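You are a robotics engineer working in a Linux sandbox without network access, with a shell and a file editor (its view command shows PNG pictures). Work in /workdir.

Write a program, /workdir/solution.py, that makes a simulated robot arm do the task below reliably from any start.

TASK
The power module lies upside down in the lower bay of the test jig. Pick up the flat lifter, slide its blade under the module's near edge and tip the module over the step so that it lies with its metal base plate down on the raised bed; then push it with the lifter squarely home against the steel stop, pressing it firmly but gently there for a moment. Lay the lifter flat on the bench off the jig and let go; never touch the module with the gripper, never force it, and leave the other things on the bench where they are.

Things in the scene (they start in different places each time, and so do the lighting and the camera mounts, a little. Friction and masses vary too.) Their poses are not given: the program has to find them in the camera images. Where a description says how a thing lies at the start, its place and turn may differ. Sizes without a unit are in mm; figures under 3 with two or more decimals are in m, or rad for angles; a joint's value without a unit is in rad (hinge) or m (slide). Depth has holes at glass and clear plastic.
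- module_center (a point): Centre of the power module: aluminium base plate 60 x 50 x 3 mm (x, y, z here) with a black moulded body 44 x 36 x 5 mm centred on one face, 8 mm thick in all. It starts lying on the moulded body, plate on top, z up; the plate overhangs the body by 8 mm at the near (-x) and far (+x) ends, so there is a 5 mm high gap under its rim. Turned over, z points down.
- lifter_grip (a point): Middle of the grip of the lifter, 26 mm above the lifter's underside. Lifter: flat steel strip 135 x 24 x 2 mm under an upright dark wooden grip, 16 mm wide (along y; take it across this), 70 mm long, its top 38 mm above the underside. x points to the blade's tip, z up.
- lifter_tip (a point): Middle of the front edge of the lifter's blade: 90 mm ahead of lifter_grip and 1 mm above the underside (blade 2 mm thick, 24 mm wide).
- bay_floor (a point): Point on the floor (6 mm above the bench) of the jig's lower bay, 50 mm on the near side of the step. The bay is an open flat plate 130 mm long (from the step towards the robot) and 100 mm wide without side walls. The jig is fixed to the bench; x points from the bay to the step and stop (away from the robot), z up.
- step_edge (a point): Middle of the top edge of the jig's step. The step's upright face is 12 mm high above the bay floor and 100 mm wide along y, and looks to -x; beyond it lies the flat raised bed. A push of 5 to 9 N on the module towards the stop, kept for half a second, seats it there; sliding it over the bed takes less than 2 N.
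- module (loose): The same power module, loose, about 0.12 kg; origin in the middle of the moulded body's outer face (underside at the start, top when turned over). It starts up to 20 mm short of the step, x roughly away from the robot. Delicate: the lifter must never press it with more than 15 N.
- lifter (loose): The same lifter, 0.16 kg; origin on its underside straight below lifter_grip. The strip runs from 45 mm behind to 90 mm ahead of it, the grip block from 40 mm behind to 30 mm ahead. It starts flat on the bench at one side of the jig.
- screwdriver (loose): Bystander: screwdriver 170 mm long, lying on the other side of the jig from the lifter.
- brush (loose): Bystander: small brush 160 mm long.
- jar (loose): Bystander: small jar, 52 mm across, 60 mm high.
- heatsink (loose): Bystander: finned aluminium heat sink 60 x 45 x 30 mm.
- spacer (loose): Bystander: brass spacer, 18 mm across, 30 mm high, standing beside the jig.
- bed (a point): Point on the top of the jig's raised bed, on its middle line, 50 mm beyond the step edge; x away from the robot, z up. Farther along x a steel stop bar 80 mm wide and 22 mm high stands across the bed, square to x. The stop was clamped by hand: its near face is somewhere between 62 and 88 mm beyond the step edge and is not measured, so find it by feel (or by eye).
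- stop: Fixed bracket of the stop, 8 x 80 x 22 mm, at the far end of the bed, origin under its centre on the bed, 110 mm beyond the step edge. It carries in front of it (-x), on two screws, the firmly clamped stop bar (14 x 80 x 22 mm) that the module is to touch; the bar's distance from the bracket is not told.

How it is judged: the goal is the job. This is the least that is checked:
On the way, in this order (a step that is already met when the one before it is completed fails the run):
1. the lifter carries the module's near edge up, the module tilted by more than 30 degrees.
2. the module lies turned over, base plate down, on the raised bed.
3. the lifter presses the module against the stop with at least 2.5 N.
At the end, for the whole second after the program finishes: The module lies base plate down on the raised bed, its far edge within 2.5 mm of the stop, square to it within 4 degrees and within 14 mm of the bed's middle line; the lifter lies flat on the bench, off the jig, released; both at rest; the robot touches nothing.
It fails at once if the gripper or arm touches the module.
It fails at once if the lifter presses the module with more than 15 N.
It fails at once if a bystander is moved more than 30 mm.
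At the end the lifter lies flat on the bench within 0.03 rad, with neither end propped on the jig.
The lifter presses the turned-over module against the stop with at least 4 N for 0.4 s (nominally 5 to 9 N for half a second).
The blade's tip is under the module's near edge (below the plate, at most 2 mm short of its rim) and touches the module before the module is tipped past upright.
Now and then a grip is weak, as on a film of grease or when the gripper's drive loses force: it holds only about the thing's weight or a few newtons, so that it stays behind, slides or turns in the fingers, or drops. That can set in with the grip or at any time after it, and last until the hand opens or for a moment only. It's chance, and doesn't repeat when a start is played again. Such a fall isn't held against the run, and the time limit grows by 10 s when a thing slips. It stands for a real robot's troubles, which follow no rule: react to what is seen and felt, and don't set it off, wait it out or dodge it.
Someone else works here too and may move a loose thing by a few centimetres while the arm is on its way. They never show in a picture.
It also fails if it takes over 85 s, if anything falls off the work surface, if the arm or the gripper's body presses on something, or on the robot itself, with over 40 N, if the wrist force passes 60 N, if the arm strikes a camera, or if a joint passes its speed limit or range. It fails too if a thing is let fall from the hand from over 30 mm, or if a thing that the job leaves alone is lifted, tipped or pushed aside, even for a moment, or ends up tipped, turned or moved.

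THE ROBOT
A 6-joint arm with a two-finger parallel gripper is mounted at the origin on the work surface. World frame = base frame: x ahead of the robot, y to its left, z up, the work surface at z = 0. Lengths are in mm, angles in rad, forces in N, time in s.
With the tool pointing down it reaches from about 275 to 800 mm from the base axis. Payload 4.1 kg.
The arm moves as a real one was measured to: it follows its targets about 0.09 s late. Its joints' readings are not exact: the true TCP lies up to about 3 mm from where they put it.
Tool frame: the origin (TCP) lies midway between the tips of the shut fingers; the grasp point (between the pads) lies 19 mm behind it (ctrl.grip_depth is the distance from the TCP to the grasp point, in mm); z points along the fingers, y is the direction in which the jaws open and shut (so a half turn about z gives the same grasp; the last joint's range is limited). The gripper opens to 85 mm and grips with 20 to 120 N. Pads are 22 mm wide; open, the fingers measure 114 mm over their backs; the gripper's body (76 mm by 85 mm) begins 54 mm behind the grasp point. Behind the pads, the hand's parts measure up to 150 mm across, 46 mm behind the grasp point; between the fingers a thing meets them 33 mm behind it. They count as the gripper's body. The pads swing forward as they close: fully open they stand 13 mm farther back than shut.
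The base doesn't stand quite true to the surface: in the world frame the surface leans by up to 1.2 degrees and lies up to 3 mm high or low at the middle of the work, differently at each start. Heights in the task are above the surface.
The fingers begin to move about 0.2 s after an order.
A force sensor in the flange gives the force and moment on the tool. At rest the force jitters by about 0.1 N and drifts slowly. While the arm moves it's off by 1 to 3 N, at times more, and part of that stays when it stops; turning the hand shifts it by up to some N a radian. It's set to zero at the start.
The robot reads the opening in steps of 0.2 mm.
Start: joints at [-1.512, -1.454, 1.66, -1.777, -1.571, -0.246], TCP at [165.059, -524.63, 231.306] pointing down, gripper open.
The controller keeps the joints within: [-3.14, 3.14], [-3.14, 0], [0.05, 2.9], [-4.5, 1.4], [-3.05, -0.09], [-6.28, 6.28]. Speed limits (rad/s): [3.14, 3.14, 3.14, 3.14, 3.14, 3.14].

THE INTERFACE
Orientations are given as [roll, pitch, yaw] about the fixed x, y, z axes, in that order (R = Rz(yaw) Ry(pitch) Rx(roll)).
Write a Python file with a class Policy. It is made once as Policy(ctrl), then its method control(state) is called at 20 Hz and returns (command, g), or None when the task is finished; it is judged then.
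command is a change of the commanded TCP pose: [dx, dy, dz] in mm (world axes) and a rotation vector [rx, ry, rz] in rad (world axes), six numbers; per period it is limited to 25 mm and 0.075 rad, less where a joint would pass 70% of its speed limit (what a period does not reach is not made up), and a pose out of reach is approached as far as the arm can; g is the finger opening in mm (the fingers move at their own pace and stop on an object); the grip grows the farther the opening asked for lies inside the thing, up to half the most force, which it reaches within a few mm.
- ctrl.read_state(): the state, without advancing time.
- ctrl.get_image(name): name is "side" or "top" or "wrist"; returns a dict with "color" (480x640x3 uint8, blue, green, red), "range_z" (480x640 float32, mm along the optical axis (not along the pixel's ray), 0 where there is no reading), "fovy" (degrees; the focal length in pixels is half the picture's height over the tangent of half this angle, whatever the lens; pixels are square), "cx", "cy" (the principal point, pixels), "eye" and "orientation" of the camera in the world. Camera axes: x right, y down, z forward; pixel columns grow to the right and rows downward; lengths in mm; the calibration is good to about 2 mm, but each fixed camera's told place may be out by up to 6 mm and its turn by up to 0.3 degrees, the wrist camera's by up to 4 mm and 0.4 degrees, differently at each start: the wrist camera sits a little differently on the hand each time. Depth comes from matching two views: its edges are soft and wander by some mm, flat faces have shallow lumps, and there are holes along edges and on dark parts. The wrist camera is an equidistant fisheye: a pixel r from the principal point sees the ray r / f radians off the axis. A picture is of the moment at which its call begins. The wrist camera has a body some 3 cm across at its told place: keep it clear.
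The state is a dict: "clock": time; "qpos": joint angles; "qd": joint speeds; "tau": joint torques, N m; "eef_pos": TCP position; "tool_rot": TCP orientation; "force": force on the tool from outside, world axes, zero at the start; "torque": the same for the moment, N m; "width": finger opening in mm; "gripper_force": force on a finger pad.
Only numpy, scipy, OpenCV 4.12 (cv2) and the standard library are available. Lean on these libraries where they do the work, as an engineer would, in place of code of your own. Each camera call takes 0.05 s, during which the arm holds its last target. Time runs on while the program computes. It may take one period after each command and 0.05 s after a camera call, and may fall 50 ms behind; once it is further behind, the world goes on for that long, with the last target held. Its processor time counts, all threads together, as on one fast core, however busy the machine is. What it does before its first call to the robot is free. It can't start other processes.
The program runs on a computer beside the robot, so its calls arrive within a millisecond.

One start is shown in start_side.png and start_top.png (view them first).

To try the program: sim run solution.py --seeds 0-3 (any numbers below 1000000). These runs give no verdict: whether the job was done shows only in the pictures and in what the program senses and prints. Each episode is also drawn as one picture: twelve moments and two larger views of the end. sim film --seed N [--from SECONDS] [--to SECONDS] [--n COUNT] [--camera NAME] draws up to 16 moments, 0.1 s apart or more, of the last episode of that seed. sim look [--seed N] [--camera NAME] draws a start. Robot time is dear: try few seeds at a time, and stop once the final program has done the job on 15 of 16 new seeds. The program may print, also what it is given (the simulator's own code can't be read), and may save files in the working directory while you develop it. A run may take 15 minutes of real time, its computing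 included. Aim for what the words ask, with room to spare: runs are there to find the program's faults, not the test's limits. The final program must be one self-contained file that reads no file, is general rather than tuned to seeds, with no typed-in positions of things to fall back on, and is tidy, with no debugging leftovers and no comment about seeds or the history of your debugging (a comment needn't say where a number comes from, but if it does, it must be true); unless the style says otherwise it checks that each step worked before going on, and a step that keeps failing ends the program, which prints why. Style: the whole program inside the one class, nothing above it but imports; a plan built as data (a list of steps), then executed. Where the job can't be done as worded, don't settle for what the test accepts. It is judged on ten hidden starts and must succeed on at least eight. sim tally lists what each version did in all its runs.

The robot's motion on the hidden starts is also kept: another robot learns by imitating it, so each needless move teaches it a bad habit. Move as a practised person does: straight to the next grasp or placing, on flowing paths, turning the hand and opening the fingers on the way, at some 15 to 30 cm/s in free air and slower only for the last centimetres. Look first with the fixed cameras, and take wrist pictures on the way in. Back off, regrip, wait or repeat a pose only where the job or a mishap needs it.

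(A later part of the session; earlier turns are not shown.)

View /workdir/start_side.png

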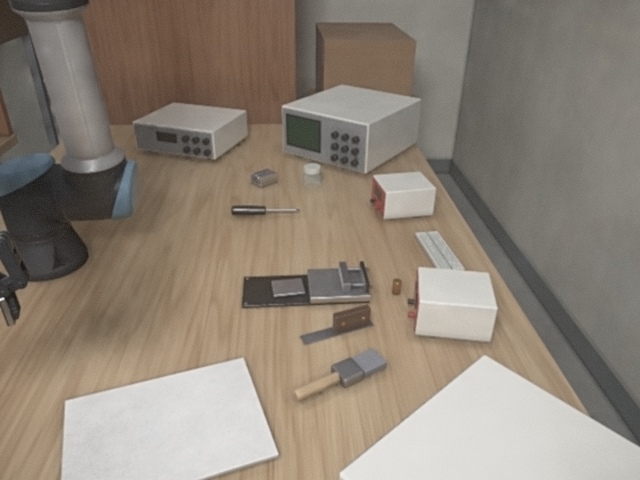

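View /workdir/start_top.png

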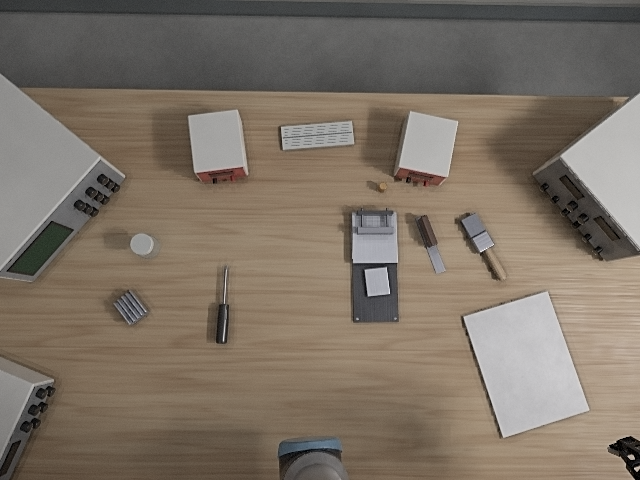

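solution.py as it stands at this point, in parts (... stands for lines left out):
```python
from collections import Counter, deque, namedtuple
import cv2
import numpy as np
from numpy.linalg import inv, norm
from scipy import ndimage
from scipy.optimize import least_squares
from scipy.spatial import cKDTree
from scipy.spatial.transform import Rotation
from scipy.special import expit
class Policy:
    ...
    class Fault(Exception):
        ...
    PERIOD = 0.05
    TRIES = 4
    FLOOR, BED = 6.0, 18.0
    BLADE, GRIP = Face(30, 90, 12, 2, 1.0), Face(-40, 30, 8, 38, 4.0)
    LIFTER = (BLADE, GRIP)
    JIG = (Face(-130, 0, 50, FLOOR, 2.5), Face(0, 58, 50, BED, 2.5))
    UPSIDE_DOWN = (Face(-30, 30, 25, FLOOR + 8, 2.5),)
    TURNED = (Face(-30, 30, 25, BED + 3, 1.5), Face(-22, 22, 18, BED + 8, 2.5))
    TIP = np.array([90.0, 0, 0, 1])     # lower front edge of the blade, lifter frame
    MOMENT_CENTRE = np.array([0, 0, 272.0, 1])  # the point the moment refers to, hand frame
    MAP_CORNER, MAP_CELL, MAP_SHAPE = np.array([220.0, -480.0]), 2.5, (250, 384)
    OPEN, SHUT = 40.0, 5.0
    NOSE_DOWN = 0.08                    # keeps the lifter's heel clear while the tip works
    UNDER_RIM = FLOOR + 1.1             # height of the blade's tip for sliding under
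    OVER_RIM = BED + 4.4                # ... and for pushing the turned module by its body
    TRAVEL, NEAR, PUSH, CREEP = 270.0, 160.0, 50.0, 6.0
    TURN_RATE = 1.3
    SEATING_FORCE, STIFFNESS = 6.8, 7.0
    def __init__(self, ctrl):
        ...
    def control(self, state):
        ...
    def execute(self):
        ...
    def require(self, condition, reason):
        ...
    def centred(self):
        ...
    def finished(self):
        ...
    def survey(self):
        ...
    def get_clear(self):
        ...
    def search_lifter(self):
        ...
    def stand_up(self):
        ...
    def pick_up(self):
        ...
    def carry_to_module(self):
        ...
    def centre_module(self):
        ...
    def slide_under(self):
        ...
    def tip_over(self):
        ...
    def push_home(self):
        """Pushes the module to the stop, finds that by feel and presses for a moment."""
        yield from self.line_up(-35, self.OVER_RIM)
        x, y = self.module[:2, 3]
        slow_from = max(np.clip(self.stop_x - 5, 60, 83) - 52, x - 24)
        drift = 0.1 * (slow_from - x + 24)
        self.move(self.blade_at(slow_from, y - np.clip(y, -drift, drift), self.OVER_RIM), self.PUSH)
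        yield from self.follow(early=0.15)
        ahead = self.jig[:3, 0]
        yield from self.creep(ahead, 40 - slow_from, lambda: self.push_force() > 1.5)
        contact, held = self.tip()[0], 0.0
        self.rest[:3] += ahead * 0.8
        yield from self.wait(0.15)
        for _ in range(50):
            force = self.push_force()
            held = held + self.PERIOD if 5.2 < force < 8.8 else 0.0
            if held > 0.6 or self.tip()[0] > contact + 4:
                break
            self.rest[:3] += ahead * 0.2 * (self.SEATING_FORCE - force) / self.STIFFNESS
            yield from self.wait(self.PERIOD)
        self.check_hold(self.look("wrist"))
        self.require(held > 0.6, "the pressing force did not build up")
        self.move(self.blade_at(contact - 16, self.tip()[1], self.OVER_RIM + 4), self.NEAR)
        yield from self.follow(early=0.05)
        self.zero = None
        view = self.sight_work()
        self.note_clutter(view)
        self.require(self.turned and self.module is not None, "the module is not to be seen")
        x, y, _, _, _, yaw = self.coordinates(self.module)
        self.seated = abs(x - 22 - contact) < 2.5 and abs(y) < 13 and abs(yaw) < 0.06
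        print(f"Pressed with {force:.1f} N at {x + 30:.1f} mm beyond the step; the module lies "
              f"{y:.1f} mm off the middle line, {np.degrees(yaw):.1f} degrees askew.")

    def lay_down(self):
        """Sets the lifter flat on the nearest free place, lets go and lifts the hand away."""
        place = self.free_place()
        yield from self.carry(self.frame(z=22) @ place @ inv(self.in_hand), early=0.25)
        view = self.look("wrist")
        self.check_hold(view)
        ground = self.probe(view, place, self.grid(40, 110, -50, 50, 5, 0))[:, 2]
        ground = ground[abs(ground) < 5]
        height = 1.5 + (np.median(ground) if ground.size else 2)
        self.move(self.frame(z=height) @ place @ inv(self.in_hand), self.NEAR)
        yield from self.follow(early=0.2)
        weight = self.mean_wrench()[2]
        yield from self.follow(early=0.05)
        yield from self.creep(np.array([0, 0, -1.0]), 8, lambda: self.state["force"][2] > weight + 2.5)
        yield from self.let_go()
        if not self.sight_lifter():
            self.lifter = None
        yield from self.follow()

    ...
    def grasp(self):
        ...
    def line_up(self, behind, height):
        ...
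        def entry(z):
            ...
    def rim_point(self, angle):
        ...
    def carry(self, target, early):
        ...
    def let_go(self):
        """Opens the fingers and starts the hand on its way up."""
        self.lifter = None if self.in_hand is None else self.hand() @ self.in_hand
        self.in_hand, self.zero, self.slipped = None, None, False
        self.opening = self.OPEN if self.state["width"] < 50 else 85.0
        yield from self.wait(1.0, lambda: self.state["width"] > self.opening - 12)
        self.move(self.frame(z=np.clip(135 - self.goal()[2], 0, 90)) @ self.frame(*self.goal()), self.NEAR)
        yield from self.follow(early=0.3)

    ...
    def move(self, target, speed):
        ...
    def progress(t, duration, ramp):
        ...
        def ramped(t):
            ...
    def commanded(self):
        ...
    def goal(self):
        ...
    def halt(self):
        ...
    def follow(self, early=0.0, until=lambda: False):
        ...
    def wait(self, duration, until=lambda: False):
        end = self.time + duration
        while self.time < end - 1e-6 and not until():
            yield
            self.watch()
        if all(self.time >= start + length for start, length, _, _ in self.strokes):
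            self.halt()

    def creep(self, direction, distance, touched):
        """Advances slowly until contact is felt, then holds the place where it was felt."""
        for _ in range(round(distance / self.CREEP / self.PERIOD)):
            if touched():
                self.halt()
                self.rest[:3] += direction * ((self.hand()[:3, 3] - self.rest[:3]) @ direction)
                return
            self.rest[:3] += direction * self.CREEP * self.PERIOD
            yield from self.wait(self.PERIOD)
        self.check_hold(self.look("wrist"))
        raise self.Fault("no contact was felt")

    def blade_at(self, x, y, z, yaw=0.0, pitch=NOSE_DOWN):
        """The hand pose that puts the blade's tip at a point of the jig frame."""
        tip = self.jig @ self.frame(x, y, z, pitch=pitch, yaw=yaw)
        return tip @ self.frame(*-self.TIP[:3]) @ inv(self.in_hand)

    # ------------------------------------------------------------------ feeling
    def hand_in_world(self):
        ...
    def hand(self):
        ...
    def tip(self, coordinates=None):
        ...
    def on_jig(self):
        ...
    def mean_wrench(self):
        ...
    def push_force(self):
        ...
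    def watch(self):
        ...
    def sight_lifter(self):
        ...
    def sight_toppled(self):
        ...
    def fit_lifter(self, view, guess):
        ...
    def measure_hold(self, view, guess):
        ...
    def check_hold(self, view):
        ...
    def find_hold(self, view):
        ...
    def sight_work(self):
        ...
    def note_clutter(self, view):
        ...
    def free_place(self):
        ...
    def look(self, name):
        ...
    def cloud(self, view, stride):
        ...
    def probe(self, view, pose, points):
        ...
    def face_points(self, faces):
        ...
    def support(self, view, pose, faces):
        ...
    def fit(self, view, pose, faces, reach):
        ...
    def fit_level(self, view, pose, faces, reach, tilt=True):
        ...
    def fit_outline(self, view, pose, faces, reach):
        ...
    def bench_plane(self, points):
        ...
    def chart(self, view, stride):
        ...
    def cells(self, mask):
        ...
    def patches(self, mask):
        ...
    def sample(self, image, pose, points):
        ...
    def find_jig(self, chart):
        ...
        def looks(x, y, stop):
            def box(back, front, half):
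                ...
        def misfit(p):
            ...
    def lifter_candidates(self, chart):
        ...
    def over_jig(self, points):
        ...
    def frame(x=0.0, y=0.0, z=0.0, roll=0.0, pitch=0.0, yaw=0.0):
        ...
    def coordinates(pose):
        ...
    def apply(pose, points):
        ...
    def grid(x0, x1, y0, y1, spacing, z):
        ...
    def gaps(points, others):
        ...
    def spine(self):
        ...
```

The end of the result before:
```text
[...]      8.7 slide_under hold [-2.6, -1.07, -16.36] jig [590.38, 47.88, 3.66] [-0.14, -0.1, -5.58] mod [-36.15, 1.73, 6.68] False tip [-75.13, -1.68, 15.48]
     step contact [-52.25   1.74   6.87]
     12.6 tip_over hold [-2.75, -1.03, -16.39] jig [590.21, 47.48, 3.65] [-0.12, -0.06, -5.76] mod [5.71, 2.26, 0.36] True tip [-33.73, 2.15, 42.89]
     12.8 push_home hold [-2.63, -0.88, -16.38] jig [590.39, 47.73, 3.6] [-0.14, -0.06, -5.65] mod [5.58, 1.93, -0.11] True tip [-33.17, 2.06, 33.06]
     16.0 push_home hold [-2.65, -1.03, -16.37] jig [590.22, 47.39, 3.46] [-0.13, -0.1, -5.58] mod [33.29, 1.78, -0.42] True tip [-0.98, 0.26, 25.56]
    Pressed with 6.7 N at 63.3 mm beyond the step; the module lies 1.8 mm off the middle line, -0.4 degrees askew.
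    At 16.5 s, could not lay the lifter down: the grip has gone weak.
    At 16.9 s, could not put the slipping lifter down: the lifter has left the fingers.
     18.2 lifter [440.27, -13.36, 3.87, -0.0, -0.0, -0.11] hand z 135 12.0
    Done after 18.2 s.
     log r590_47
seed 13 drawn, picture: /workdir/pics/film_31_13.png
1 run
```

```bash
cd /workdir; cat solution.py dbg_tail.py > i2.py; cat >> i2.py <<'E'
_B2=Policy
class Policy(_B2):
    once=False
    def sight_toppled(s):
        r=super().sight_toppled();print(' toppled',r and s.coordinates(s.toppled).round(2));return r
    def carry_to_module(s):
        if not s.once:
            s.once=True;H=s.frame(*s.goal());s.in_hand=None
            s.move(s.frame(z=25)@H,100);yield from s.follow()
            s.move(s.frame(z=22)@H@s.frame(roll=.85 if H[1,3]>0 else -.85),100);yield from s.follow()
            s.opening=60;yield from s.wait(.8)
            s.move(s.frame(z=70)@H,100);yield from s.follow();s.opening=40;yield from s.wait(.5)
            raise s.Fault('test')
        yield from super().carry_to_module()
E
sim run i2.py --seeds 6 | grep -v 'slide_under hold';sim run i2.py --seeds 14 | grep -v 'slide_under hold'
```

```text
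seed 6: ran (28.04 s, 0.19 s of it while the program computed)
  peaks (forces smoothed over 0.04 s; joint_speed as a share of its limit): {'wrist_N': 8.23, 'joint_speed': 0.41}
  printed:
     2.2 lifter [450.35, -180.65, 1.46, 0.01, 0.0, -0.48] hand z 135 12.0
     2.7 lifter [451.62, -180.94, 1.37, 0.02, 0.0, -0.49] hand z 86 12.0
    At 7.7 s, could not carry it to the module: test.
     8.4 lifter [449.99, -183.03, 1.39, 0.0, 0.0, -0.51] hand z 134 12.0
     9.0 lifter [450.12, -183.43, 1.32, -0.0, 0.0, -0.51] hand z 88 12.0
    At 10.9 s, could not carry it to the module: the grip has gone weak.
     12.8 lifter [451.02, -142.93, 1.59, 0.01, 0.0, -0.41] hand z 89 12.0
     13.5 lifter [450.61, -142.64, 1.44, 0.01, 0.0, -0.41] hand z 92 12.0
     15.8 carry_to_module hold [-2.53, -0.11, -11.89] jig [630.51, 6.94, 1.99] [0.43, 0.13, -2.72] mod [-39.99, 2.85, 3.14] False tip [-86.97, -15.38, 41.57]
     step contact [-52.52   3.07   6.85]
     20.1 tip_over hold [-2.52, 0.0, -11.91] jig [630.52, 6.5, 2.08] [0.42, 0.03, -2.7] mod [7.46, 3.05, 0.29] True tip [-33.79, 3.59, 42.81]
     20.4 push_home hold [-2.55, -0.27, -11.9] jig [630.32, 6.79, 2.13] [0.47, 0.01, -2.57] mod [7.63, 2.81, 0.15] True tip [-32.18, 2.79, 33.26]
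     24.0 push_home hold [-2.63, -0.06, -11.93] jig [630.4, 6.14, 2.27] [0.43, -0.06, -2.79] mod [57.22, 2.94, 0.31] True tip [22.14, 1.04, 25.31]
    Pressed with 6.9 N at 87.2 mm beyond the step; the module lies 2.9 mm off the middle line, 0.3 degrees askew.
     26.4 lifter [563.61, -100.14, 1.79, 0.01, 0.0, -0.04] hand z 84 12.0
    Done after 26.7 s.
     log r630_6
seed 6 drawn, picture: /workdir/pics/film_32_6.png
1 run
seed 14: ran (26.57 s, 0.07 s of it while the program computed)
  peaks (forces smoothed over 0.04 s; joint_speed as a share of its limit): {'wrist_N': 6.68, 'joint_speed': 0.55}
  printed:
     3.8 lifter [430.57, 327.42, -1.8, -0.01, -0.01, 1.97] hand z 132 12.0
     4.2 lifter [431.17, 327.49, -2.21, 0.0, -0.01, 1.96] hand z 83 12.0
    At 9.3 s, could not carry it to the module: test.
     10.0 lifter [432.32, 325.88, -1.7, -0.0, -0.0, 2.04] hand z 134 12.0
     10.6 lifter [432.23, 326.14, -2.2, 0.0, -0.01, 2.04] hand z 88 12.0
     13.8 carry_to_module hold [-2.86, -0.33, -12.43] jig [570.43, 76.82, -1.73] [0.25, -0.21, 9.44] mod [-41.47, 3.94, -1.22] False tip [-83.57, 17.78, 41.66]
     step contact [-52.46   4.56   6.92]
     18.0 tip_over hold [-2.83, -0.18, -12.48] jig [570.38, 76.24, -1.69] [0.22, -0.28, 9.42] mod [4.94, 4.36, -0.5] True tip [-33.34, 5.03, 42.92]
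     18.3 push_home hold [-2.85, -0.21, -12.45] jig [570.26, 76.37, -1.85] [0.27, -0.22, 9.48] mod [5.03, 4.28, 0.05] True tip [-33.2, 4.69, 32.76]
     22.4 push_home hold [-2.93, -0.22, -12.46] jig [570.26, 76.09, -1.87] [0.25, -0.29, 9.51] mod [48.06, 3.47, 0.06] True tip [13.88, 0.9, 25.43]
    Pressed with 6.8 N at 78.1 mm beyond the step; the module lies 3.5 mm off the middle line, 0.1 degrees askew.
     24.9 lifter [535.88, -34.88, -2.26, 0.01, -0.01, 0.16] hand z 80 12.0
    Done after 25.3 s.
     log r570_76
seed 14 drawn, picture: /workdir/pics/film_33_14.png
1 run
```

```bash
cd /workdir; sed -i 's/s.move(s.frame(z=25)@H,100)/s.move(s.frame(z=45)@H,100)/; s/s.move(s.frame(z=22)@H@s.frame(roll=.85 if H\[1,3\]>0 else -.85)/s.move(s.frame(z=30)@H@s.frame(roll=1.15)/; s/s.opening=60/s.opening=70/' i2.py; sim run i2.py --seeds 6 | grep -v 'slide_under hold'
```

```text
seed 6: stopped at 6.12 s: the force at the wrist passed 60 N (6.12 s, 0.15 s of it while the program computed)
  peaks (forces smoothed over 0.04 s; joint_speed as a share of its limit): {'wrist_N': 66.63, 'joint_speed': 0.37}
  printed:
     2.2 lifter [450.39, -180.25, 1.38, 0.02, 0.0, -0.49] hand z 135 12.0
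     2.6 lifter [451.5, -181.09, 1.34, 0.02, 0.0, -0.48] hand z 86 12.0
    At 6.1 s, could not carry it to the module: the hand hit something.
seed 6 drawn, picture: /workdir/pics/film_34_6.png
1 run
```

```bash
cd /workdir; cat solution.py dbg_tail.py > i2.py; cat >> i2.py <<'E'
_B2=Policy
class Policy(_B2):
    once=False
    def sight_toppled(s):
        r=super().sight_toppled();print(' toppled',r and s.coordinates(s.toppled).round(2));return r
    def pick_up(s):
        if not s.once:
            s.once=True
            s.move(s.frame(z=110)@s.grasp(),270);yield from s.follow();s.sight_lifter()
            C=s.lifter@s.frame(-5,0,20,yaw=np.pi/2);h=s.frame(0,0,-6,pitch=-.7)
            s.move(s.frame(z=70)@C@h,200);yield from s.follow()
            s.move(C@h,80);yield from s.follow();s.opening=55;yield from s.wait(.6)
            for z,p in((10,0),(10,1.3),(-2,1.3)):
                s.move(C@s.frame(z=z,pitch=p)@h,80);yield from s.follow()
            s.opening=85;yield from s.wait(.6)
            s.move(s.frame(z=60)@s.frame(*s.goal()),150);yield from s.follow()
            s.move(s.frame(z=60)@s.grasp(),150);s.opening=40;yield from s.follow()
            raise s.Fault('test')
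        yield from super().pick_up()
E
sim run i2.py --seeds 6 | grep -v 'slide_under hold'
```

```text
seed 6: ran (35.77 s, 0.17 s of it while the program computed)
  peaks (forces smoothed over 0.04 s; joint_speed as a share of its limit): {'wrist_N': 12.43, 'joint_speed': 0.54}
  printed:
     2.5 lifter [451.16, -180.42, 1.55, 0.02, 0.01, -0.49] hand z 121 12.0
    At 11.5 s, could not pick up the lifter: test.
     12.3 lifter False hand z 135 12.0
     toppled [ 444.35 -177.88    0.93    0.      0.      1.1 ]
     20.0 lifter [448.13, -180.53, 1.41, 0.0, 0.0, -0.47] hand z 129 12.0
     20.7 lifter [447.83, -180.22, 1.36, -0.01, 0.0, -0.46] hand z 92 12.0
     23.5 carry_to_module hold [-2.98, 0.6, -11.97] jig [630.31, 6.95, 2.09] [0.49, 0.08, -2.71] mod [-39.9, 2.85, 2.78] False tip [-87.22, -13.08, 41.46]
     step contact [-52.52   3.19   6.86]
     27.8 tip_over hold [-2.96, 0.39, -11.95] jig [630.28, 6.53, 2.1] [0.51, 0.05, -2.71] mod [5.84, 2.95, -0.08] True tip [-33.54, 3.59, 42.81]
     28.1 push_home hold [-2.96, 0.42, -12.02] jig [630.42, 6.79, 2.02] [0.41, 0.08, -2.55] mod [5.6, 2.7, -0.14] True tip [-33.07, 3.08, 33.06]
     31.8 push_home hold [-2.94, 0.58, -11.99] jig [630.49, 6.12, 2.28] [0.44, -0.01, -2.74] mod [57.12, 2.37, 0.62] True tip [22.18, 1.02, 25.08]
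    Pressed with 6.8 N at 87.1 mm beyond the step; the module lies 2.4 mm off the middle line, 0.6 degrees askew.
     34.1 lifter [563.56, -100.19, 1.75, 0.02, 0.0, -0.05] hand z 84 12.0
    Done after 34.5 s.
     log r630_6
seed 6 drawn, picture: /workdir/pics/film_35_6.png
1 run
```

View /workdir/pics/film_35_6.png

```bash
cd /workdir; cat solution.py; awk 'length>110' solution.py
```

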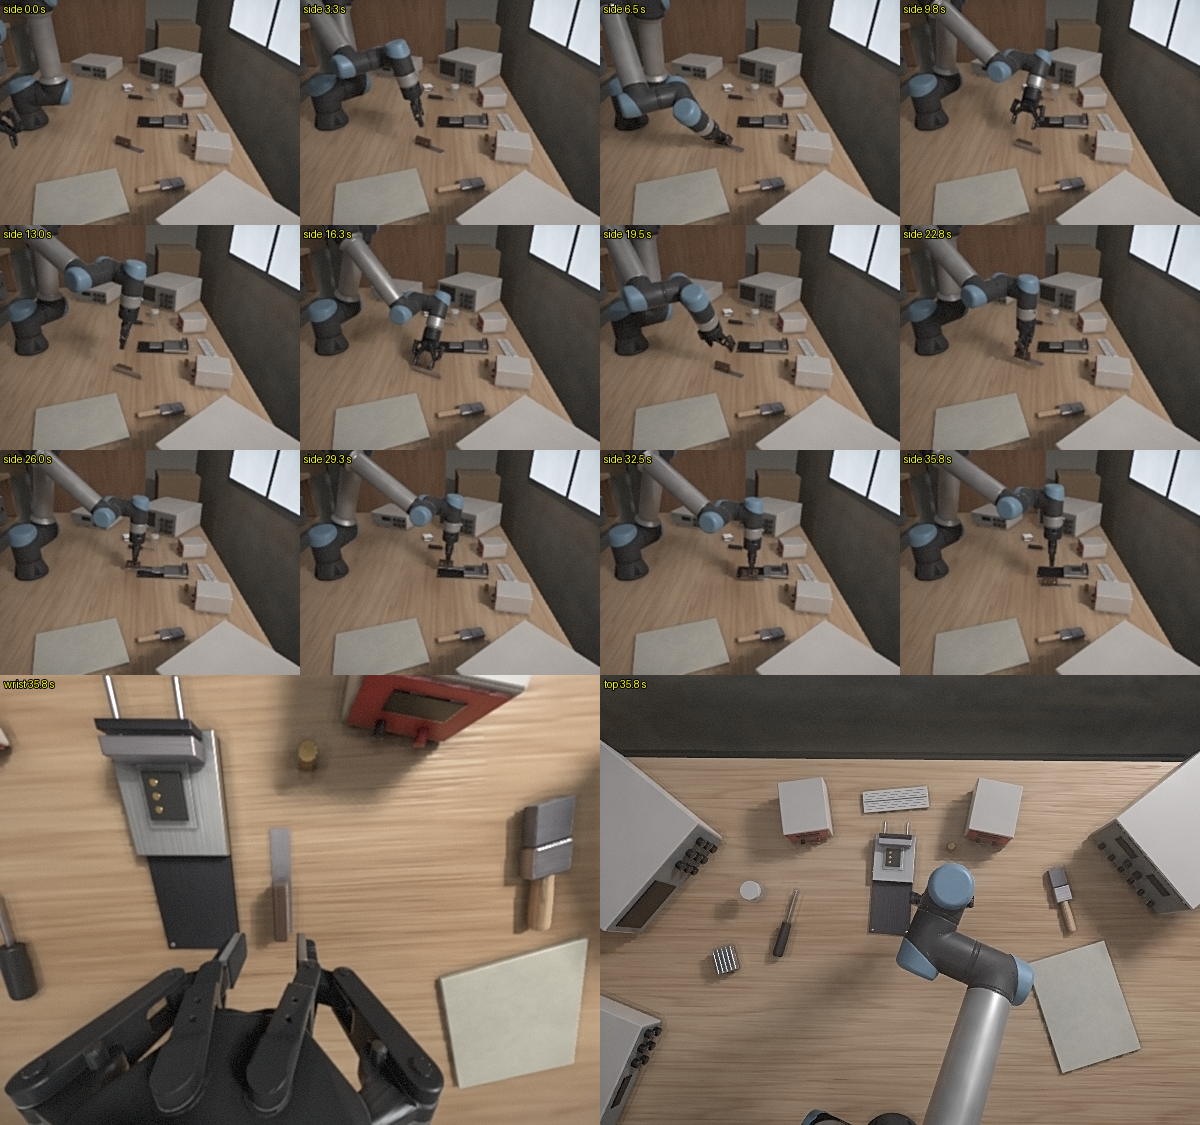

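```text
from collections import Counter, deque, namedtuple

import cv2
import numpy as np
from numpy.linalg import inv, norm
from scipy import ndimage
from scipy.optimize import least_squares
from scipy.spatial import cKDTree
from scipy.spatial.transform import Rotation
from scipy.special import expit


class Policy:
    """Turns the power module over with the lifter and seats it against the stop.

    Units are mm, rad, N and s. Frames are 4x4 matrices given in the bench frame (z = 0 on the
    surface). The hand frame is the tool frame turned so that z is up; its x points to the wrist
    camera, which therefore looks down on the blade. The jig frame and the module frame lie at
    bench level, under the middle of the step edge and of the module.
    """

    Step = namedtuple("Step", "name needed act check")
    View = namedtuple("View", "pose depth color focal centre fisheye rays")
    # Maps of the height above the ground and of how wood-coloured things are (bench 1, grey 0).
    Chart = namedtuple("Chart", "heights woodness ground")
    # A level top face, centred on y = 0; its outline is where the surface falls by `drop`.
    Face = namedtuple("Face", "back front half_width height drop")

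    class Fault(Exception):
        """A step went wrong."""

    PERIOD = 0.05
    TRIES = 4
    FLOOR, BED = 6.0, 18.0
    BLADE, GRIP = Face(30, 90, 12, 2, 1.0), Face(-40, 30, 8, 38, 4.0)
    LIFTER = (BLADE, GRIP)
    JIG = (Face(-130, 0, 50, FLOOR, 2.5), Face(0, 58, 50, BED, 2.5))
    UPSIDE_DOWN = (Face(-30, 30, 25, FLOOR + 8, 2.5),)
    TURNED = (Face(-30, 30, 25, BED + 3, 1.5), Face(-22, 22, 18, BED + 8, 2.5))
    TIP = np.array([90.0, 0, 0, 1])     # lower front edge of the blade, lifter frame
    MOMENT_CENTRE = np.array([0, 0, 272.0, 1])  # the point the moment refers to, hand frame
    MAP_CORNER, MAP_CELL, MAP_SHAPE = np.array([220.0, -480.0]), 2.5, (250, 384)

    OPEN, SHUT = 40.0, 5.0
    NOSE_DOWN = 0.08                    # keeps the lifter's heel clear while the tip works
    UNDER_RIM = FLOOR + 1.1             # height of the blade's tip for sliding under
    OVER_RIM = BED + 4.4                # ... and for pushing the turned module by its body
    TRAVEL, NEAR, PUSH, CREEP = 270.0, 160.0, 50.0, 6.0
    TURN_RATE = 1.3
    SEATING_FORCE, STIFFNESS = 6.8, 7.0

    def __init__(self, ctrl):
        self.ctrl = ctrl
        self.plan = [
            self.Step("survey the bench", lambda: self.jig is None,
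                      self.survey, lambda: self.jig is not None),
            self.Step("get clear after a fault", lambda: self.upset,
                      self.get_clear, lambda: not self.upset),
            self.Step("put the slipping lifter down", lambda: self.slipped,
                      self.lay_down, lambda: self.in_hand is None),
            self.Step("find the lost lifter", lambda: self.in_hand is None and self.lifter is None,
                      self.search_lifter, lambda: self.lifter is not None or self.toppled is not None),
            self.Step("stand the lifter up", lambda: self.toppled is not None,
                      self.stand_up, lambda: self.lifter is not None),
            self.Step("pick up the lifter", lambda: self.in_hand is None and not self.finished(),
                      self.pick_up, lambda: self.in_hand is not None),
            self.Step("carry it to the module", lambda: not self.seated,
                      self.carry_to_module, lambda: self.module is not None),
            self.Step("centre the module", lambda: not self.seated and not self.centred(),
                      self.centre_module, self.centred),
            self.Step("slide the blade under", lambda: not self.turned,
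                      self.slide_under, lambda: abs(self.tip()[0] + 52) < 4),
            self.Step("tip the module over", lambda: not self.turned,
                      self.tip_over, lambda: self.turned),
            self.Step("push it home", lambda: not self.seated,
                      self.push_home, lambda: self.seated),
            self.Step("lay the lifter down", lambda: self.in_hand is not None,
                      self.lay_down, self.finished),
        ]
        self.rays = {}
        self.bench = np.eye(4)          # the bench frame in the world
        self.jig = self.stop_x = self.clutter = None
        self.lifter = None              # its frame while it lies loose
        self.toppled = None             # the frame under its grip while it lies on its side
        self.grasp_height = 12.0        # of the fingertips above its underside
        self.in_hand = None             # its frame in the hand while it is held
        self.first_hold = None          # ... and as first seen after the grasp
        self.module = None              # its frame in the jig frame
        self.turned = self.seated = False
        self.upset = self.slipped = False
        self.opening = 85.0
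        self.time, self.strokes = 0.0, []
        self.wrenches, self.zero = deque(maxlen=8), None

        self.state = ctrl.read_state()
        self.sent = self.hand_in_world()
        self.rest = self.coordinates(self.sent)
        self.camera_in_hand = inv(self.sent) @ self.look("wrist").pose
        self.script = self.execute()

    # ------------------------------------------------------------------ running the plan

    def control(self, state):
        self.state = state
        self.wrenches.append(np.r_[state["force"], state["torque"]])
        try:
            next(self.script)
        except StopIteration:
            return None
        self.time += self.PERIOD
        target = self.bench @ self.frame(*self.commanded())
        shift = target[:3, 3] - self.sent[:3, 3]
        turn = Rotation.from_matrix(target[:3, :3] @ self.sent[:3, :3].T).as_rotvec()
        command = np.r_[shift, turn] / max(1.0, norm(shift) / 24, norm(turn) / 0.074)
        self.sent[:3, 3] += command[:3]
        self.sent[:3, :3] = Rotation.from_rotvec(command[3:]).as_matrix() @ self.sent[:3, :3]
        return command, self.opening

    def execute(self):
        """Runs the steps that are still needed; after a fault, goes through the plan again."""
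        failures = Counter()
        while True:
            try:
                for step in self.plan:
                    if step.needed():
                        yield from step.act()
                        self.require(step.check(), "the result is not as it should be")
                print(f"Done after {self.state['clock']:.1f} s.")
                return
            except self.Fault as fault:
                print(f"At {self.state['clock']:.1f} s, could not {step.name}: {fault}.")
            failures[step.name] += 1
            if failures[step.name] == self.TRIES:
                print(f"Stopped: '{step.name}' failed {self.TRIES} times.")
                return
            self.halt()
            self.upset, self.zero = self.jig is not None, None

    def require(self, condition, reason):
        if not condition:
            raise self.Fault(reason)

    def centred(self):
        return abs(self.module[1, 3]) < 11

    def finished(self):
        """The module is home and the lifter lies flat on the bench, off the jig."""
        if not self.seated or self.lifter is None:
            return False
        roll, pitch = self.coordinates(self.lifter)[3:5]
        off_jig = not self.over_jig(self.apply(self.lifter, self.spine())).any()
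        return off_jig and abs(pitch) < 0.025 and abs(roll) < 0.08

    # ------------------------------------------------------------------ the steps

    def survey(self):
        """Finds the bench plane, the jig, the stop, the lifter and the clutter from above."""
        yield
        view = self.look("top")
        level = self.bench_plane(self.cloud(view, 4)[0])
        self.bench = self.bench @ level
        self.rest = self.coordinates(inv(self.bench) @ self.sent)
        chart = self.chart(view._replace(pose=inv(level) @ view.pose), 1)
        self.jig, self.stop_x = self.find_jig(chart)
        taken = (abs(cv2.GaussianBlur(chart.heights, (0, 0), 1.0)) > 5) | (chart.woodness < 0.45)
        self.clutter = np.c_[self.cells(taken), chart.heights[taken]]
        self.lifter = next(iter(self.lifter_candidates(chart)), None)
        if self.lifter is not None:
            self.clutter = self.clutter[self.gaps(self.clutter, self.apply(self.lifter, self.spine())) > 21]

    def get_clear(self):
        """Draws a held lifter back from the module, or else opens and lifts the empty hand."""
        self.wrenches.extend([self.wrenches[-1]] * self.wrenches.maxlen)
        if self.in_hand is not None:
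            self.find_hold(self.look("wrist"))
        if self.in_hand is None:
            yield from self.let_go()
            yield from self.follow()
        elif self.on_jig():
            back = 16 if self.turned else max(5, self.tip()[0] + 80)
            self.move(self.frame(*(self.jig[:3, :3] @ [-back, 0, 1])) @ self.frame(*self.goal()), 2 * self.PUSH)
            yield from self.follow(early=0.15)
        self.upset = False

    def search_lifter(self):
        """Looks for a lost lifter under the hand, then from higher up, then from overhead."""
        if self.sight_lifter() or self.sight_toppled():
            return
        x, y, _, _, _, yaw = self.goal()
        self.move(self.frame(x, y, 220, yaw=yaw), self.TRAVEL)
        yield from self.follow()
        if not (self.sight_lifter() or self.sight_toppled()):
            self.lifter = next(iter(self.lifter_candidates(self.chart(self.look("top"), 1))), None)
            self.require(self.lifter is not None, "it is not to be seen")

    def stand_up(self):
        """Takes a toppled lifter by the ends of its grip and rolls it back onto its strip."""
        lying, self.toppled = self.toppled, None
        x, y, z = self.apply(inv(lying), self.clutter + [0, 0, self.jig[2, 3]]).T
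        in_the_way = (abs(x) < 170) & (abs(y) < 70) & (z > 33) | (abs(x - 5) < 20) & (abs(y) < 58) & (z > 7)
        self.require(not in_the_way.any(), "there is no room for the hand")
        hand = self.frame(-2, 0, -6, pitch=0.6)         # from the middle of the grip
        lying_hand = lying @ self.frame(z=10.5) @ hand
        self.opening = 85.0
        self.move(self.frame(z=65) @ lying_hand, self.TRAVEL)
        yield from self.follow(early=0.15)
        self.move(lying_hand, self.PUSH)
        yield from self.follow(early=0.1)
        self.opening = 55.0
        yield from self.wait(1.0, lambda: self.state["gripper_force"] > 30)
        self.require(self.state["width"] > 62, "the fingers did not close on the grip")
        for height, roll in ((29, 0), (29, -1.55), (23, -1.55)):
            self.move(lying @ self.frame(z=height, pitch=roll) @ hand, self.PUSH)
            yield from self.follow(early=0.15)
        self.opening = 85.0
        yield from self.wait(1.0, lambda: self.state["width"] > 82)
        self.move(self.frame(z=45) @ self.frame(*self.goal()), self.NEAR)
        yield from self.follow(early=0.3)
        self.move(lying @ self.frame(z=130), self.NEAR)
        yield from self.follow(early=0.1)
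        self.sight_lifter()

    def pick_up(self):
        """Flows in over the lifter, correcting from wrist pictures, and closes on its grip."""
        self.opening = self.OPEN
        if norm(self.goal()[:2] - self.lifter[:2, 3]) > 20 or self.goal()[2] > self.lifter[2, 3] + 150:
            self.move(self.frame(z=120) @ self.grasp(), self.TRAVEL)
            yield from self.follow(early=0.45)
            self.move(self.grasp(), self.NEAR)
            yield from self.wait(0.2)
            self.sight_lifter()
        for _ in range(self.TRIES):
            self.move(self.grasp(), self.NEAR)
            yield from self.follow(until=lambda: self.hand()[2, 3] < self.lifter[2, 3] + 92)
            expected = self.lifter
            self.require(self.sight_lifter(), "the lifter is not to be seen")
            if norm(self.apply(self.lifter - expected, [[-20, 0, 30], [20, 0, 30]]), axis=1).max() < 9:
                break
            self.halt()
            self.move(self.frame(z=65) @ self.grasp(), self.NEAR)
            yield from self.follow(early=0.1)
        else:
            raise self.Fault("the lifter does not stay put")
        self.move(self.grasp(), self.NEAR)
        yield from self.follow(early=0.1)
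        self.opening = self.SHUT
        yield from self.wait(1.2, lambda: self.state["gripper_force"] > 45 or self.state["width"] < 9)
        self.require(12 < self.state["width"] < 19, "the fingers did not close on the grip")
        self.require(self.state["gripper_force"] > 30, "the grip is weak")
        x, _, z, _, pitch, _ = self.coordinates(inv(self.hand()) @ self.lifter)
        self.in_hand, self.first_hold = self.frame(x, 0, z, pitch=pitch), None
        self.lifter = None
        if self.on_jig():
            self.move(self.frame(*self.goal()) @ self.frame(-15, 0, 1), self.PUSH)
            yield from self.follow(early=0.1)

    def carry_to_module(self):
        """Brings the blade to the jig and measures the jig and the module from there."""
        if self.turned and self.module is not None:
            stations = [(self.module[0, 3] - 42, 45), (-45, 60), (0, 60)]
        else:
            stations = [(-85, 42), (-45, 75)]
        self.module = None
        for x, z in stations:
            yield from self.carry(self.blade_at(x, 0, z), early=0.15)
            self.sight_work()
            if self.module is not None:
                return

    def centre_module(self):
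        """Pushes a module that lies far off the middle line sideways with the blade's side."""
        x, y = self.module[:2, 3]
        side, z = np.sign(y), self.OVER_RIM if self.turned else self.UNDER_RIM
        x += 14
        outside = y + 43 * side
        yield from self.carry(self.blade_at(x, outside, z + 18), early=0.15)
        for place, speed, early in (((x, outside, z), self.PUSH, 0.1), ((x, 32 * side, z), self.PUSH, 0.0),
                                    ((x - 5, 44 * side, z), self.NEAR, 0.05),
                                    ((x - 20, 44 * side, z + 22), self.NEAR, 0.1)):
            self.move(self.blade_at(*place, pitch=0.015), speed)
            yield from self.follow(early=early)
        yield from self.carry_to_module()
        self.require(self.module is not None, "the module is not to be seen")

    def slide_under(self):
        """Slides the tip under the rim and pushes the module on until it meets the step."""
        yield from self.line_up(-38, self.UNDER_RIM)
        y = self.module[1, 3]
        self.move(self.blade_at(-56, y, self.UNDER_RIM), self.PUSH)
        yield from self.follow(early=0.15)
        yield from self.creep(self.jig[:3, 0], 9, lambda: self.push_force() > 1.5)

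    def tip_over(self):
        """Carries the near edge along its arc until the module falls onto the bed.

        The arc ends briskly: a module left to topple by itself slides back down the step and
< truncated lines 297-643 >
...e(self.support(view, jig, self.JIG[:1]) > 0.12, "the jig is not to be seen")
        self.jig, self.module = jig, None
        lifter_from_jig = inv(self.in_hand) @ self.camera_in_hand @ inv(view.pose) @ jig
        area = self.grid(-140, 90, -56, 56, 2, 0)
        for faces in (self.TURNED, self.UPSIDE_DOWN):
            top = faces[-1]
            seen = self.probe(view, jig, area + [0, 0, top.height])
            x, y, z = self.apply(lifter_from_jig, seen).T
            level = (abs(seen[:, 2] - top.height) < 1.5) & ((x > 92) | (abs(y) > 14) | (z < -3))
            x, y = area[ndimage.binary_opening(level.reshape(-1, 57), np.ones((3, 3))).ravel(), :2].T
            if len(x) < 30:
                continue
            pose = jig @ self.frame(x.min() - top.back, (y.min() + y.max()) / 2)
            for reach in (14, 6, 3):
                pose = self.fit_outline(view, pose, faces, reach)
            rise = self.probe(view, pose, self.face_points([top]))[:, 2] - top.height
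            if np.sum(rise < -1.5) < 0.25 * np.sum(abs(rise) < 1.5):
                self.module, self.turned = inv(jig) @ pose, faces is self.TURNED
                break
        return view

    def note_clutter(self, view):
        """Adds what the wrist camera sees on the bench, in case something has been moved."""
        points = self.cloud(view, 4)[0]
        x, y, z = self.apply(self.camera_in_hand @ inv(view.pose), points).T
        own = (abs(y) < 95) & (x < 60) & (z > -25) | (abs(y) < 25) & (x < 105)
        seen = points[~own & (points[:, 2] > self.jig[2, 3] + 5) & (np.hypot(x, y) < 220)]
        crowded = cKDTree(seen).query(seen, 5)[0][:, -1] < 6
        self.clutter = np.vstack([self.clutter, seen[crowded] - [0, 0, self.jig[2, 3]]])

    def free_place(self):
        """The nearest frame on the bench with room for the lifter and the hand."""
        here = self.coordinates(self.hand() @ self.in_hand)
        level = self.frame(yaw=here[5])[:2, :2]
        spots = here[:2] + self.grid(-300, 300, -300, 300, 10, 0)[:, :2]
        spots = spots[(norm(spots, axis=1) > 330) & (norm(spots, axis=1) < 720)
                      & (spots[:, 0] > 320) & (abs(spots[:, 1]) < 380)]
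        spine = spots[:, None] + self.spine()[::3, :2] @ level.T
        fingers = spots[:, None] + np.array([[0, 26], [0, -26]]) @ level.T
        low, tall = cKDTree(self.clutter[:, :2]), cKDTree(self.clutter[self.clutter[:, 2] > 45, :2])
        free = ((low.query(spine, distance_upper_bound=40)[0].min(axis=1) > 34)
                & (low.query(fingers, distance_upper_bound=40)[0].min(axis=1) > 30)
                & (tall.query(spots, distance_upper_bound=120)[0] > 105))
        self.require(free.any(), "there is no free place on the bench")
        x, y = spots[free][norm(spots[free] - here[:2], axis=1).argmin()]
        return self.frame(x, y, self.jig[2, 3], yaw=here[5])

    # ------------------------------------------------------------------ fitting models to depth

    def look(self, name):
        image = self.ctrl.get_image(name)
        focal = 240 / np.tan(np.radians(image["fovy"]) / 2)
        centre = np.array([image["cx"], image["cy"]])
        if name not in self.rays:
            flat = (np.dstack(np.meshgrid(np.arange(640), np.arange(480))) - centre) / focal
            if name == "wrist":
                angle = norm(flat, axis=2, keepdims=True)
                flat *= np.sinc(angle / np.pi) / np.cos(angle)
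            self.rays[name] = np.dstack([flat, np.ones((480, 640))])
        depth = cv2.medianBlur(image["range_z"], 3)
        depth[depth <= 0] = np.nan
        pose = inv(self.bench) @ self.frame(*image["eye"], *image["orientation"])
        return self.View(pose, depth, image["color"], focal, centre, name == "wrist", self.rays[name])

    def cloud(self, view, stride):
        depth = view.depth[::stride, ::stride]
        valid = np.isfinite(depth)
        points = view.rays[::stride, ::stride][valid] * depth[valid, None]
        return self.apply(view.pose, points), view.color[::stride, ::stride][valid]

    def probe(self, view, pose, points):
        """The surface points seen on the rays through `points`, all in the frame `pose`."""
        seen = self.apply(inv(view.pose) @ pose, points)
        off_axis = norm(seen[..., :2], axis=-1) + 1e-9
        scale = np.arctan2(off_axis, seen[..., 2]) / off_axis if view.fisheye else 1 / seen[..., 2]
        pixels = view.centre + view.focal * scale[..., None] * seen[..., :2]
        depth = ndimage.map_coordinates(view.depth, [pixels[..., 1], pixels[..., 0]], order=1, cval=np.nan)
        eye = (inv(pose) @ view.pose)[:3, 3]
        return eye + (points - eye) * (depth / seen[..., 2])[..., None]

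    def face_points(self, faces):
        return np.vstack([self.grid(face.back + 4, face.front - 4, 4 - face.half_width, face.half_width - 4,
                                    face.half_width / 8 + 1, face.height) for face in faces])

    def support(self, view, pose, faces):
        """The share of the faces that is seen where the pose puts it."""
        points = self.face_points(faces)
        return np.mean(abs(self.probe(view, pose, points)[:, 2] - points[:, 2]) < 0.9)

    def fit(self, view, pose, faces, reach):
        return self.fit_outline(view, self.fit_level(view, pose, faces, reach), faces, reach)

    def fit_level(self, view, pose, faces, reach, tilt=True):
        """Corrects a pose's height and tilt so that the faces lie in the surface seen."""
        points = self.face_points(faces)
        seen = self.probe(view, pose, points)
        errors = seen[:, 2] - points[:, 2]
        near = abs(errors) < reach
        if near.sum() < 15:
            return pose
        errors, terms = errors[near], np.c_[np.ones(near.sum()), seen[near, :2]]
        heights = np.arange(-reach, reach, 0.5)
        plane = np.array([heights[(abs(errors - heights[:, None]) < 1.2).sum(axis=1).argmax()], 0, 0])
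        for tolerance in (2.5, 2.5, 1.5, 0.8) if tilt else ():
            good = abs(terms @ plane - errors) < tolerance
            if good.sum() > 10:
                plane = np.linalg.lstsq(terms[good], errors[good], rcond=None)[0]
        pivot = self.frame(z=points[near, 2].mean())
        return pose @ pivot @ self.frame(z=plane[0], roll=plane[2], pitch=-plane[1]) @ inv(pivot)

    def fit_outline(self, view, pose, faces, reach):
        """Corrects a pose's place and yaw so that the faces end where the surface falls away."""
        marks = []
        for back, front, half, height, drop in faces:
            marks += [(x, side * half, height, 0, side, drop)
                      for x in np.arange(back + 4, front - 3, 3) for side in (-1, 1)]
            marks += [(x, y, height, side, 0, drop)
                      for y in np.arange(3 - half, half - 2, 2) for x, side in ((back, -1), (front, 1))]
        marks = np.array(marks, float)
        points, normals, drop = marks[:, :3], np.c_[marks[:, 3:5], np.zeros(len(marks))], marks[:, 5:]
        offsets = np.arange(-reach - 4, reach, 0.5)
        rise = self.probe(view, pose, points[:, None] + offsets[:, None] * normals[:, None])[..., 2]
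        rise -= points[:, 2:]
        on_face = abs(rise) < np.maximum(0.6 * drop, 0.9)
        edge = on_face[:, :-8] & on_face[:, 3:-5] & ~(rise[:, 7:-1] < -drop) & (rise[:, 8:] < -drop)
        where = offsets[8:] - 0.25
        found = edge.any(axis=1)
        if found.sum() < 8:
            return pose
        shifts = where[np.where(edge, abs(where), np.inf).argmin(axis=1)][found]
        (x, y, _), (nx, ny, _) = points[found].T, normals[found].T
        terms = np.vstack([np.c_[nx, ny, (x * ny - y * nx) / 50], 0.1 * np.eye(3)])
        shifts = np.r_[shifts, 0, 0, 0]
        dx, dy, turn = least_squares(lambda p: terms @ p - shifts, np.zeros(3), lambda p: terms.copy(),
                                     loss="soft_l1", f_scale=0.5, ftol=1e-3).x
        return pose @ self.frame(dx, dy, yaw=turn / 50)

    # ------------------------------------------------------------------ charts of the bench

    def bench_plane(self, points):
        x, y, z = points.T
        points = points[(x > 200) & (x < 800) & (abs(y) < 500) & (abs(z) < 25)]
        terms, good = np.c_[np.ones(len(points)), points[:, :2]], slice(None)
        for tolerance in (8, 5, 4, 3, 3):
            plane = np.linalg.lstsq(terms[good], points[good, 2], rcond=None)[0]
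            good = abs(terms @ plane - points[:, 2]) < tolerance
        return self.frame(z=plane[0], roll=plane[2], pitch=-plane[1])

    def chart(self, view, stride):
        """Redraws a picture as seen from straight above."""
        points, colors = self.cloud(view, stride)
        cells = np.round((points[:, :2] - self.MAP_CORNER) / self.MAP_CELL).astype(int)
        inside = np.all((cells >= 0) & (cells < self.MAP_SHAPE), axis=1)
        if view.fisheye:
            inside &= points[:, 2] < self.hand()[2, 3] - 12
        index = np.ravel_multi_index(cells[inside].T, self.MAP_SHAPE)
        count, height, blue, red = (
            cv2.GaussianBlur(np.bincount(index, values[inside], np.prod(self.MAP_SHAPE))
                             .reshape(self.MAP_SHAPE), (0, 0), 0.6)
            for values in (np.ones(len(points)), points[:, 2], colors[:, 0], colors[:, 2]))
        height, woodness = height / (count + 1e-9), (red - blue) / (red + blue + 1e-9)
        seen = count > 0.05
        ground = np.percentile(height[seen], 40)
        return self.Chart((height - ground) * seen, woodness / np.median(woodness[seen]), ground)

    def cells(self, mask):
        return np.argwhere(mask) * self.MAP_CELL + self.MAP_CORNER

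    def patches(self, mask):
        """Yields each sizeable patch of a mask with its middle, length, width and direction."""
        labels = ndimage.label(mask)[0]
        for label in np.flatnonzero(np.bincount(labels.ravel())[1:] > 40) + 1:
            patch = labels == label
            points = self.cells(patch)
            middle = points.mean(axis=0)
            _, spread, axes = np.linalg.svd(points - middle, full_matrices=False)
            yield patch, middle, *(spread * np.sqrt(12 / len(points))), np.arctan2(axes[0, 1], axes[0, 0])

    def sample(self, image, pose, points):
        cells = (self.apply(pose, points)[:, :2] - self.MAP_CORNER) / self.MAP_CELL
        return ndimage.map_coordinates(image, cells.T, order=1, mode="nearest")

    def find_jig(self, chart):
        """Matches the jig's relief and grey outline; returns its frame and the stop's distance."""
        def looks(x, y, stop):
            def box(back, front, half):
                return expit((x - back) / 1.5) * expit((front - x) / 1.5) * expit((half - abs(y)) / 1.5)

            base = box(-130, 118, 50)
            relief = 6 * base + 12 * box(0, 118, 50) + 22 * (box(stop, stop + 14, 40) + box(106, 114, 40))
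            return np.stack([relief / 12, 1 - base], axis=-1)

        maps = np.float32(np.dstack([chart.heights.clip(-5, 45) / 12, chart.woodness.clip(0, 1.1)]))
        coarse = cv2.resize(maps, None, fx=0.5, fy=0.5, interpolation=cv2.INTER_AREA)
        x, y = np.mgrid[-145:146:5, -100:101:5]
        matches = []
        for yaw in np.arange(-0.6, 0.61, 0.1):
            template = looks(x * np.cos(yaw) + y * np.sin(yaw), y * np.cos(yaw) - x * np.sin(yaw), 75)
            error, _, (column, row), _ = cv2.minMaxLoc(
                cv2.matchTemplate(coarse, template.astype(np.float32), cv2.TM_SQDIFF))
            matches.append((error, *(self.MAP_CORNER + [5 * row + 146, 5 * column + 101]), yaw))
        points = self.grid(-140, 128, -60, 60, 3, 0)
        points = points[(abs(points[:, 0] + 46) > 44) | (abs(points[:, 1]) > 38)]

        def misfit(p):
            pose = self.frame(p[0], p[1], yaw=p[2])
            seen = np.stack([self.sample(maps[..., i], pose, points) for i in (0, 1)], axis=-1)
            return (seen - looks(points[:, 0], points[:, 1], p[3])).ravel()

        place = least_squares(misfit, [*min(matches)[1:], 75], x_scale=[1, 1, 0.01, 1], ftol=1e-3).x
        place[3] = min(range(60, 91, 2), key=lambda stop: norm(misfit([*place[:3], stop])))
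        fit = least_squares(misfit, place, x_scale=[1, 1, 0.01, 1], ftol=1e-4)
        self.require(np.std(fit.fun) < 0.45, "the jig is not to be seen")
        return self.frame(fit.x[0], fit.x[1], yaw=fit.x[2]), fit.x[3]

    def lifter_candidates(self, chart):
        """Frames of the ridges that look like the lifter's grip, the likeliest first."""
        heights, woodness, ground = chart
        candidates = []
        for ridge, middle, length, width, yaw in self.patches(heights > 27):
            top = np.percentile(heights[ridge], 80)
            grey = woodness[ridge].mean() < 0.5
            misfit = abs(length - 68) / 2 + abs(width - 15) + abs(top - 37) / 2 + 8 * grey
            x, y, _ = self.apply(inv(self.jig), [*middle, 0])
            is_stop = 55 < x < 125 and abs(y) < 25
            if misfit > 22 or is_stop:
                continue
            poses = [self.frame(*middle, ground + top - 37, yaw=yaw + turn) @ self.frame(5)
                     for turn in (0, np.pi)]
            blade = self.grid(45, 85, -6, 6, 4, 0)
            unlike_blade = woodness + abs(heights - 2) / 10
            candidates.append((misfit, min(poses, key=lambda p: self.sample(unlike_blade, p, blade).mean())))
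        return [pose for _, pose in sorted(candidates, key=lambda candidate: candidate[0])]

    def over_jig(self, points):
        x, y = self.apply(inv(self.jig), points)[:, :2].T
        return (abs(x + 6) < 138) & (abs(y) < 64)

    # ------------------------------------------------------------------ geometry

    @staticmethod
    def frame(x=0.0, y=0.0, z=0.0, roll=0.0, pitch=0.0, yaw=0.0):
        pose = np.eye(4)
        pose[:3, :3] = Rotation.from_euler("xyz", [roll, pitch, yaw]).as_matrix()
        pose[:3, 3] = x, y, z
        return pose

    @staticmethod
    def coordinates(pose):
        """x, y, z, roll, pitch, yaw; the yaw on the branch that keeps the last joint in range."""
        roll, pitch, yaw = Rotation.from_matrix(pose[:3, :3]).as_euler("xyz")
        return np.r_[pose[:3, 3], roll, pitch, yaw - 2 * np.pi * (yaw > 2.8)]

    @staticmethod
    def apply(pose, points):
        return np.asarray(points) @ pose[:3, :3].T + pose[:3, 3]

    @staticmethod
    def grid(x0, x1, y0, y1, spacing, z):
        x, y = np.mgrid[x0:x1 + 0.01:spacing, y0:y1 + 0.01:spacing]
        return np.c_[x.ravel(), y.ravel(), np.full(x.size, float(z))]

    @staticmethod
    def gaps(points, others):
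        """The level distance from each point to the nearest of the others."""
        return cKDTree(others[:, :2]).query(points[:, :2], distance_upper_bound=100)[0]

    def spine(self):
        """Points along the middle of the lifter's underside."""
        return self.grid(-45, 90, 0, 0, 5, 0)
            self.move(self.frame(*(self.jig[:3, :3] @ [-back, 0, 1])) @ self.frame(*self.goal()), 2 * self.PUSH)
```

```bash
cd /workdir; python3 - <<'E'
s=open('solution.py').read()
def cut(a,b,new):
    global s
    i=s.index(a);j=s.index(b,i);s=s[:i]+new+s[j:]
def rep(a,b):
    global s
    assert s.count(a)==1,(a,s.count(a));s=s.replace(a,b)
rep('''            self.move(self.frame(*(self.jig[:3, :3] @ [-back, 0, 1])) @ self.frame(*self.goal()), 2 * self.PUSH)
''','''            self.shift(self.jig[:3, :3] @ [-back, 0, 1], 2 * self.PUSH)
''')
rep("self.move(self.frame(z=45) @ self.frame(*self.goal()), self.NEAR)","self.shift([0, 0, 45], self.NEAR)")
rep("self.move(self.frame(z=np.clip(135 - self.goal()[2], 0, 90)) @ self.frame(*self.goal()), self.NEAR)","self.shift([0, 0, np.clip(135 - self.goal()[2], 0, 90)], self.NEAR)")
rep('''        if self.on_jig():
            self.move(self.frame(*self.goal()) @ self.frame(-15, 0, 1), self.PUSH)
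''','''        if self.on_jig():                       # the blade may be lying under the module's rim
            self.shift(self.hand()[:3, :3] @ [-15, 0, 1], self.PUSH)
''')
rep('''    @staticmethod
    def progress''','''    def shift(self, offset, speed):
        self.move(self.frame(*offset) @ self.frame(*self.goal()), speed)

    @staticmethod
    def progress''')
rep('''            if norm(self.apply(self.lifter - expected, [[-20, 0, 30], [20, 0, 30]]), axis=1).max() < 9:
''','''            moved = norm(self.apply(self.lifter - expected, [[-20, 0, 30], [20, 0, 30]]), axis=1).max()
            to_go = self.goal() - self.commanded()
            if moved < 9 and norm(to_go[:2]) < 25 and abs(to_go[5]) < 0.25:
''')
rep("np.clip(self.stop_x - 5, 60, 83)","np.clip(self.stop_x - 6, 59.5, 82)")
rep("        self.seated = abs(x - 22 - contact) < 2.5 and abs(y) < 13 and abs(yaw) < 0.06","        at_stop = 59 < x + 30 < 91 and abs(x - 22 - contact) < 2.5\n        self.seated = at_stop and abs(y) < 13 and abs(yaw) < 0.06")
cut('    def creep(self','    def blade_at','''    def creep(self, direction, distance, touched):
        """Advances slowly until contact is felt, then holds the place where it was felt."""
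        for _ in range(round(distance / self.CREEP / self.PERIOD)):
            if touched():
                self.halt()
                self.rest[:3] += direction * ((self.hand()[:3, 3] - self.rest[:3]) @ direction)
                return
            self.rest[:3] += direction * self.CREEP * self.PERIOD
            yield from self.wait(self.PERIOD)
        self.check_hold(self.look("wrist"))
        self.require(self.slipped, "no contact was felt")       # a slipping grip passes on no force

''')
cut('        place = self.free_place()','        yield from self.let_go()\n        if not','''        place = self.free_place()
        if norm((self.hand() @ self.in_hand - place)[:2, 3]) > 12:
            yield from self.carry(self.frame(z=22) @ place @ inv(self.in_hand), early=0.25)
        view = self.look("wrist")
        self.check_hold(view)
        ground = self.probe(view, place, self.grid(40, 110, -50, 50, 5, 0))[:, 2]
        ground = ground[abs(ground) < 5]
        height = 1.5 + (np.median(ground) if ground.size else 2)
        self.move(self.frame(z=height) @ place @ inv(self.in_hand), self.NEAR)
        hanging = self.mean_wrench()[2]
        yield from self.follow(early=0.05, until=lambda: self.state["force"][2] > hanging + 7)
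        yield from self.creep(np.array([0, 0, -1.0]), 6, lambda: self.state["force"][2] > hanging + 3.5)
''')
open('solution.py','w').write(s)
E
cat > mkg.sh <<'E'
#!/bin/bash
cat solution.py dbg_tail.py > $1
cat >> $1 <<F
_B2=Policy
class Policy(_B2):
    t0=None;over=False
    def control(s,st):
        if s.t0 is None and s.tag=='$2':s.t0=st['clock']+$3
        on=s.t0 and st['clock']>=s.t0 and not s.over
        if on and s.opening>10:s.over=True;on=False
        if on:
            if round(st['clock']*20)%10==0:print('  gf',round(st['gripper_force'],1),st['width'])
            st=dict(st,gripper_force=58.)
        r=super().control(st)
        return (r[0],$4) if on and r is not None and r[1]<10 else r
F
E
chmod +x mkg.sh; ./mkg.sh i1.py slide_under 1.0 15.45; sim run i1.py --seeds 15 | grep -v 'slide_under hold'
```

```text
seed 15: ran (19.95 s, 0.1 s of it while the program computed)
  peaks (forces smoothed over 0.04 s; joint_speed as a share of its limit): {'wrist_N': 6.84, 'joint_speed': 0.46}
  printed:
     3.4 lifter [482.42, 186.99, -2.75, -0.0, 0.01, -1.87] hand z 132 15.4
     3.8 lifter [482.34, 185.8, -3.12, -0.0, 0.01, -1.87] hand z 85 12.0
     6.8 carry_to_module hold [-2.05, 4.56, -12.16] jig [618.7, 58.81, -3.41] [0.13, 0.14, -11.14] mod [-46.23, 3.6, -0.74] False tip [-86.12, -0.41, 41.57]
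      gf 59.9 14.790000000000001
      gf 23.4 15.47
      gf 23.4 15.47
     step contact [-52.53   3.71   6.85]
      gf 23.3 15.47
      gf 23.3 15.47
      gf 23.3 15.47
      gf 23.3 15.47
     11.1 tip_over hold [-2.17, 4.95, -12.04] jig [618.24, 58.45, -3.02] [0.18, 0.13, -11.34] mod [7.95, 3.67, 0.33] True tip [-33.27, 4.18, 42.49]
     11.4 push_home hold [-2.01, 4.7, -12.05] jig [618.37, 58.44, -2.99] [0.13, 0.08, -11.29] mod [8.09, 3.51, -0.17] True tip [-31.78, 3.58, 33.12]
      gf 23.4 15.47
      gf 23.3 15.47
      gf 23.4 15.47
      gf 23.4 15.47
      gf 23.4 15.47
      gf 23.4 15.47
      gf 23.4 15.47
      gf 23.4 15.47
      gf 23.5 15.47
     15.9 push_home hold [-2.07, 4.68, -12.08] jig [618.43, 58.35, -2.65] [0.16, 0.05, -11.17] mod [46.24, 1.35, -0.46] True tip [11.73, 0.64, 25.04]
    Pressed with 6.8 N at 76.2 mm beyond the step; the module lies 1.3 mm off the middle line, -0.5 degrees askew.
      gf 23.3 15.47
      gf 23.4 15.47
      gf 23.4 15.47
     18.3 lifter [492.39, 174.03, -2.95, 0.0, 0.0, -0.19] hand z 79 12.0
    Done after 18.6 s.
     log r618_58
seed 15 drawn, picture: /workdir/pics/film_36_15.png
1 run
```

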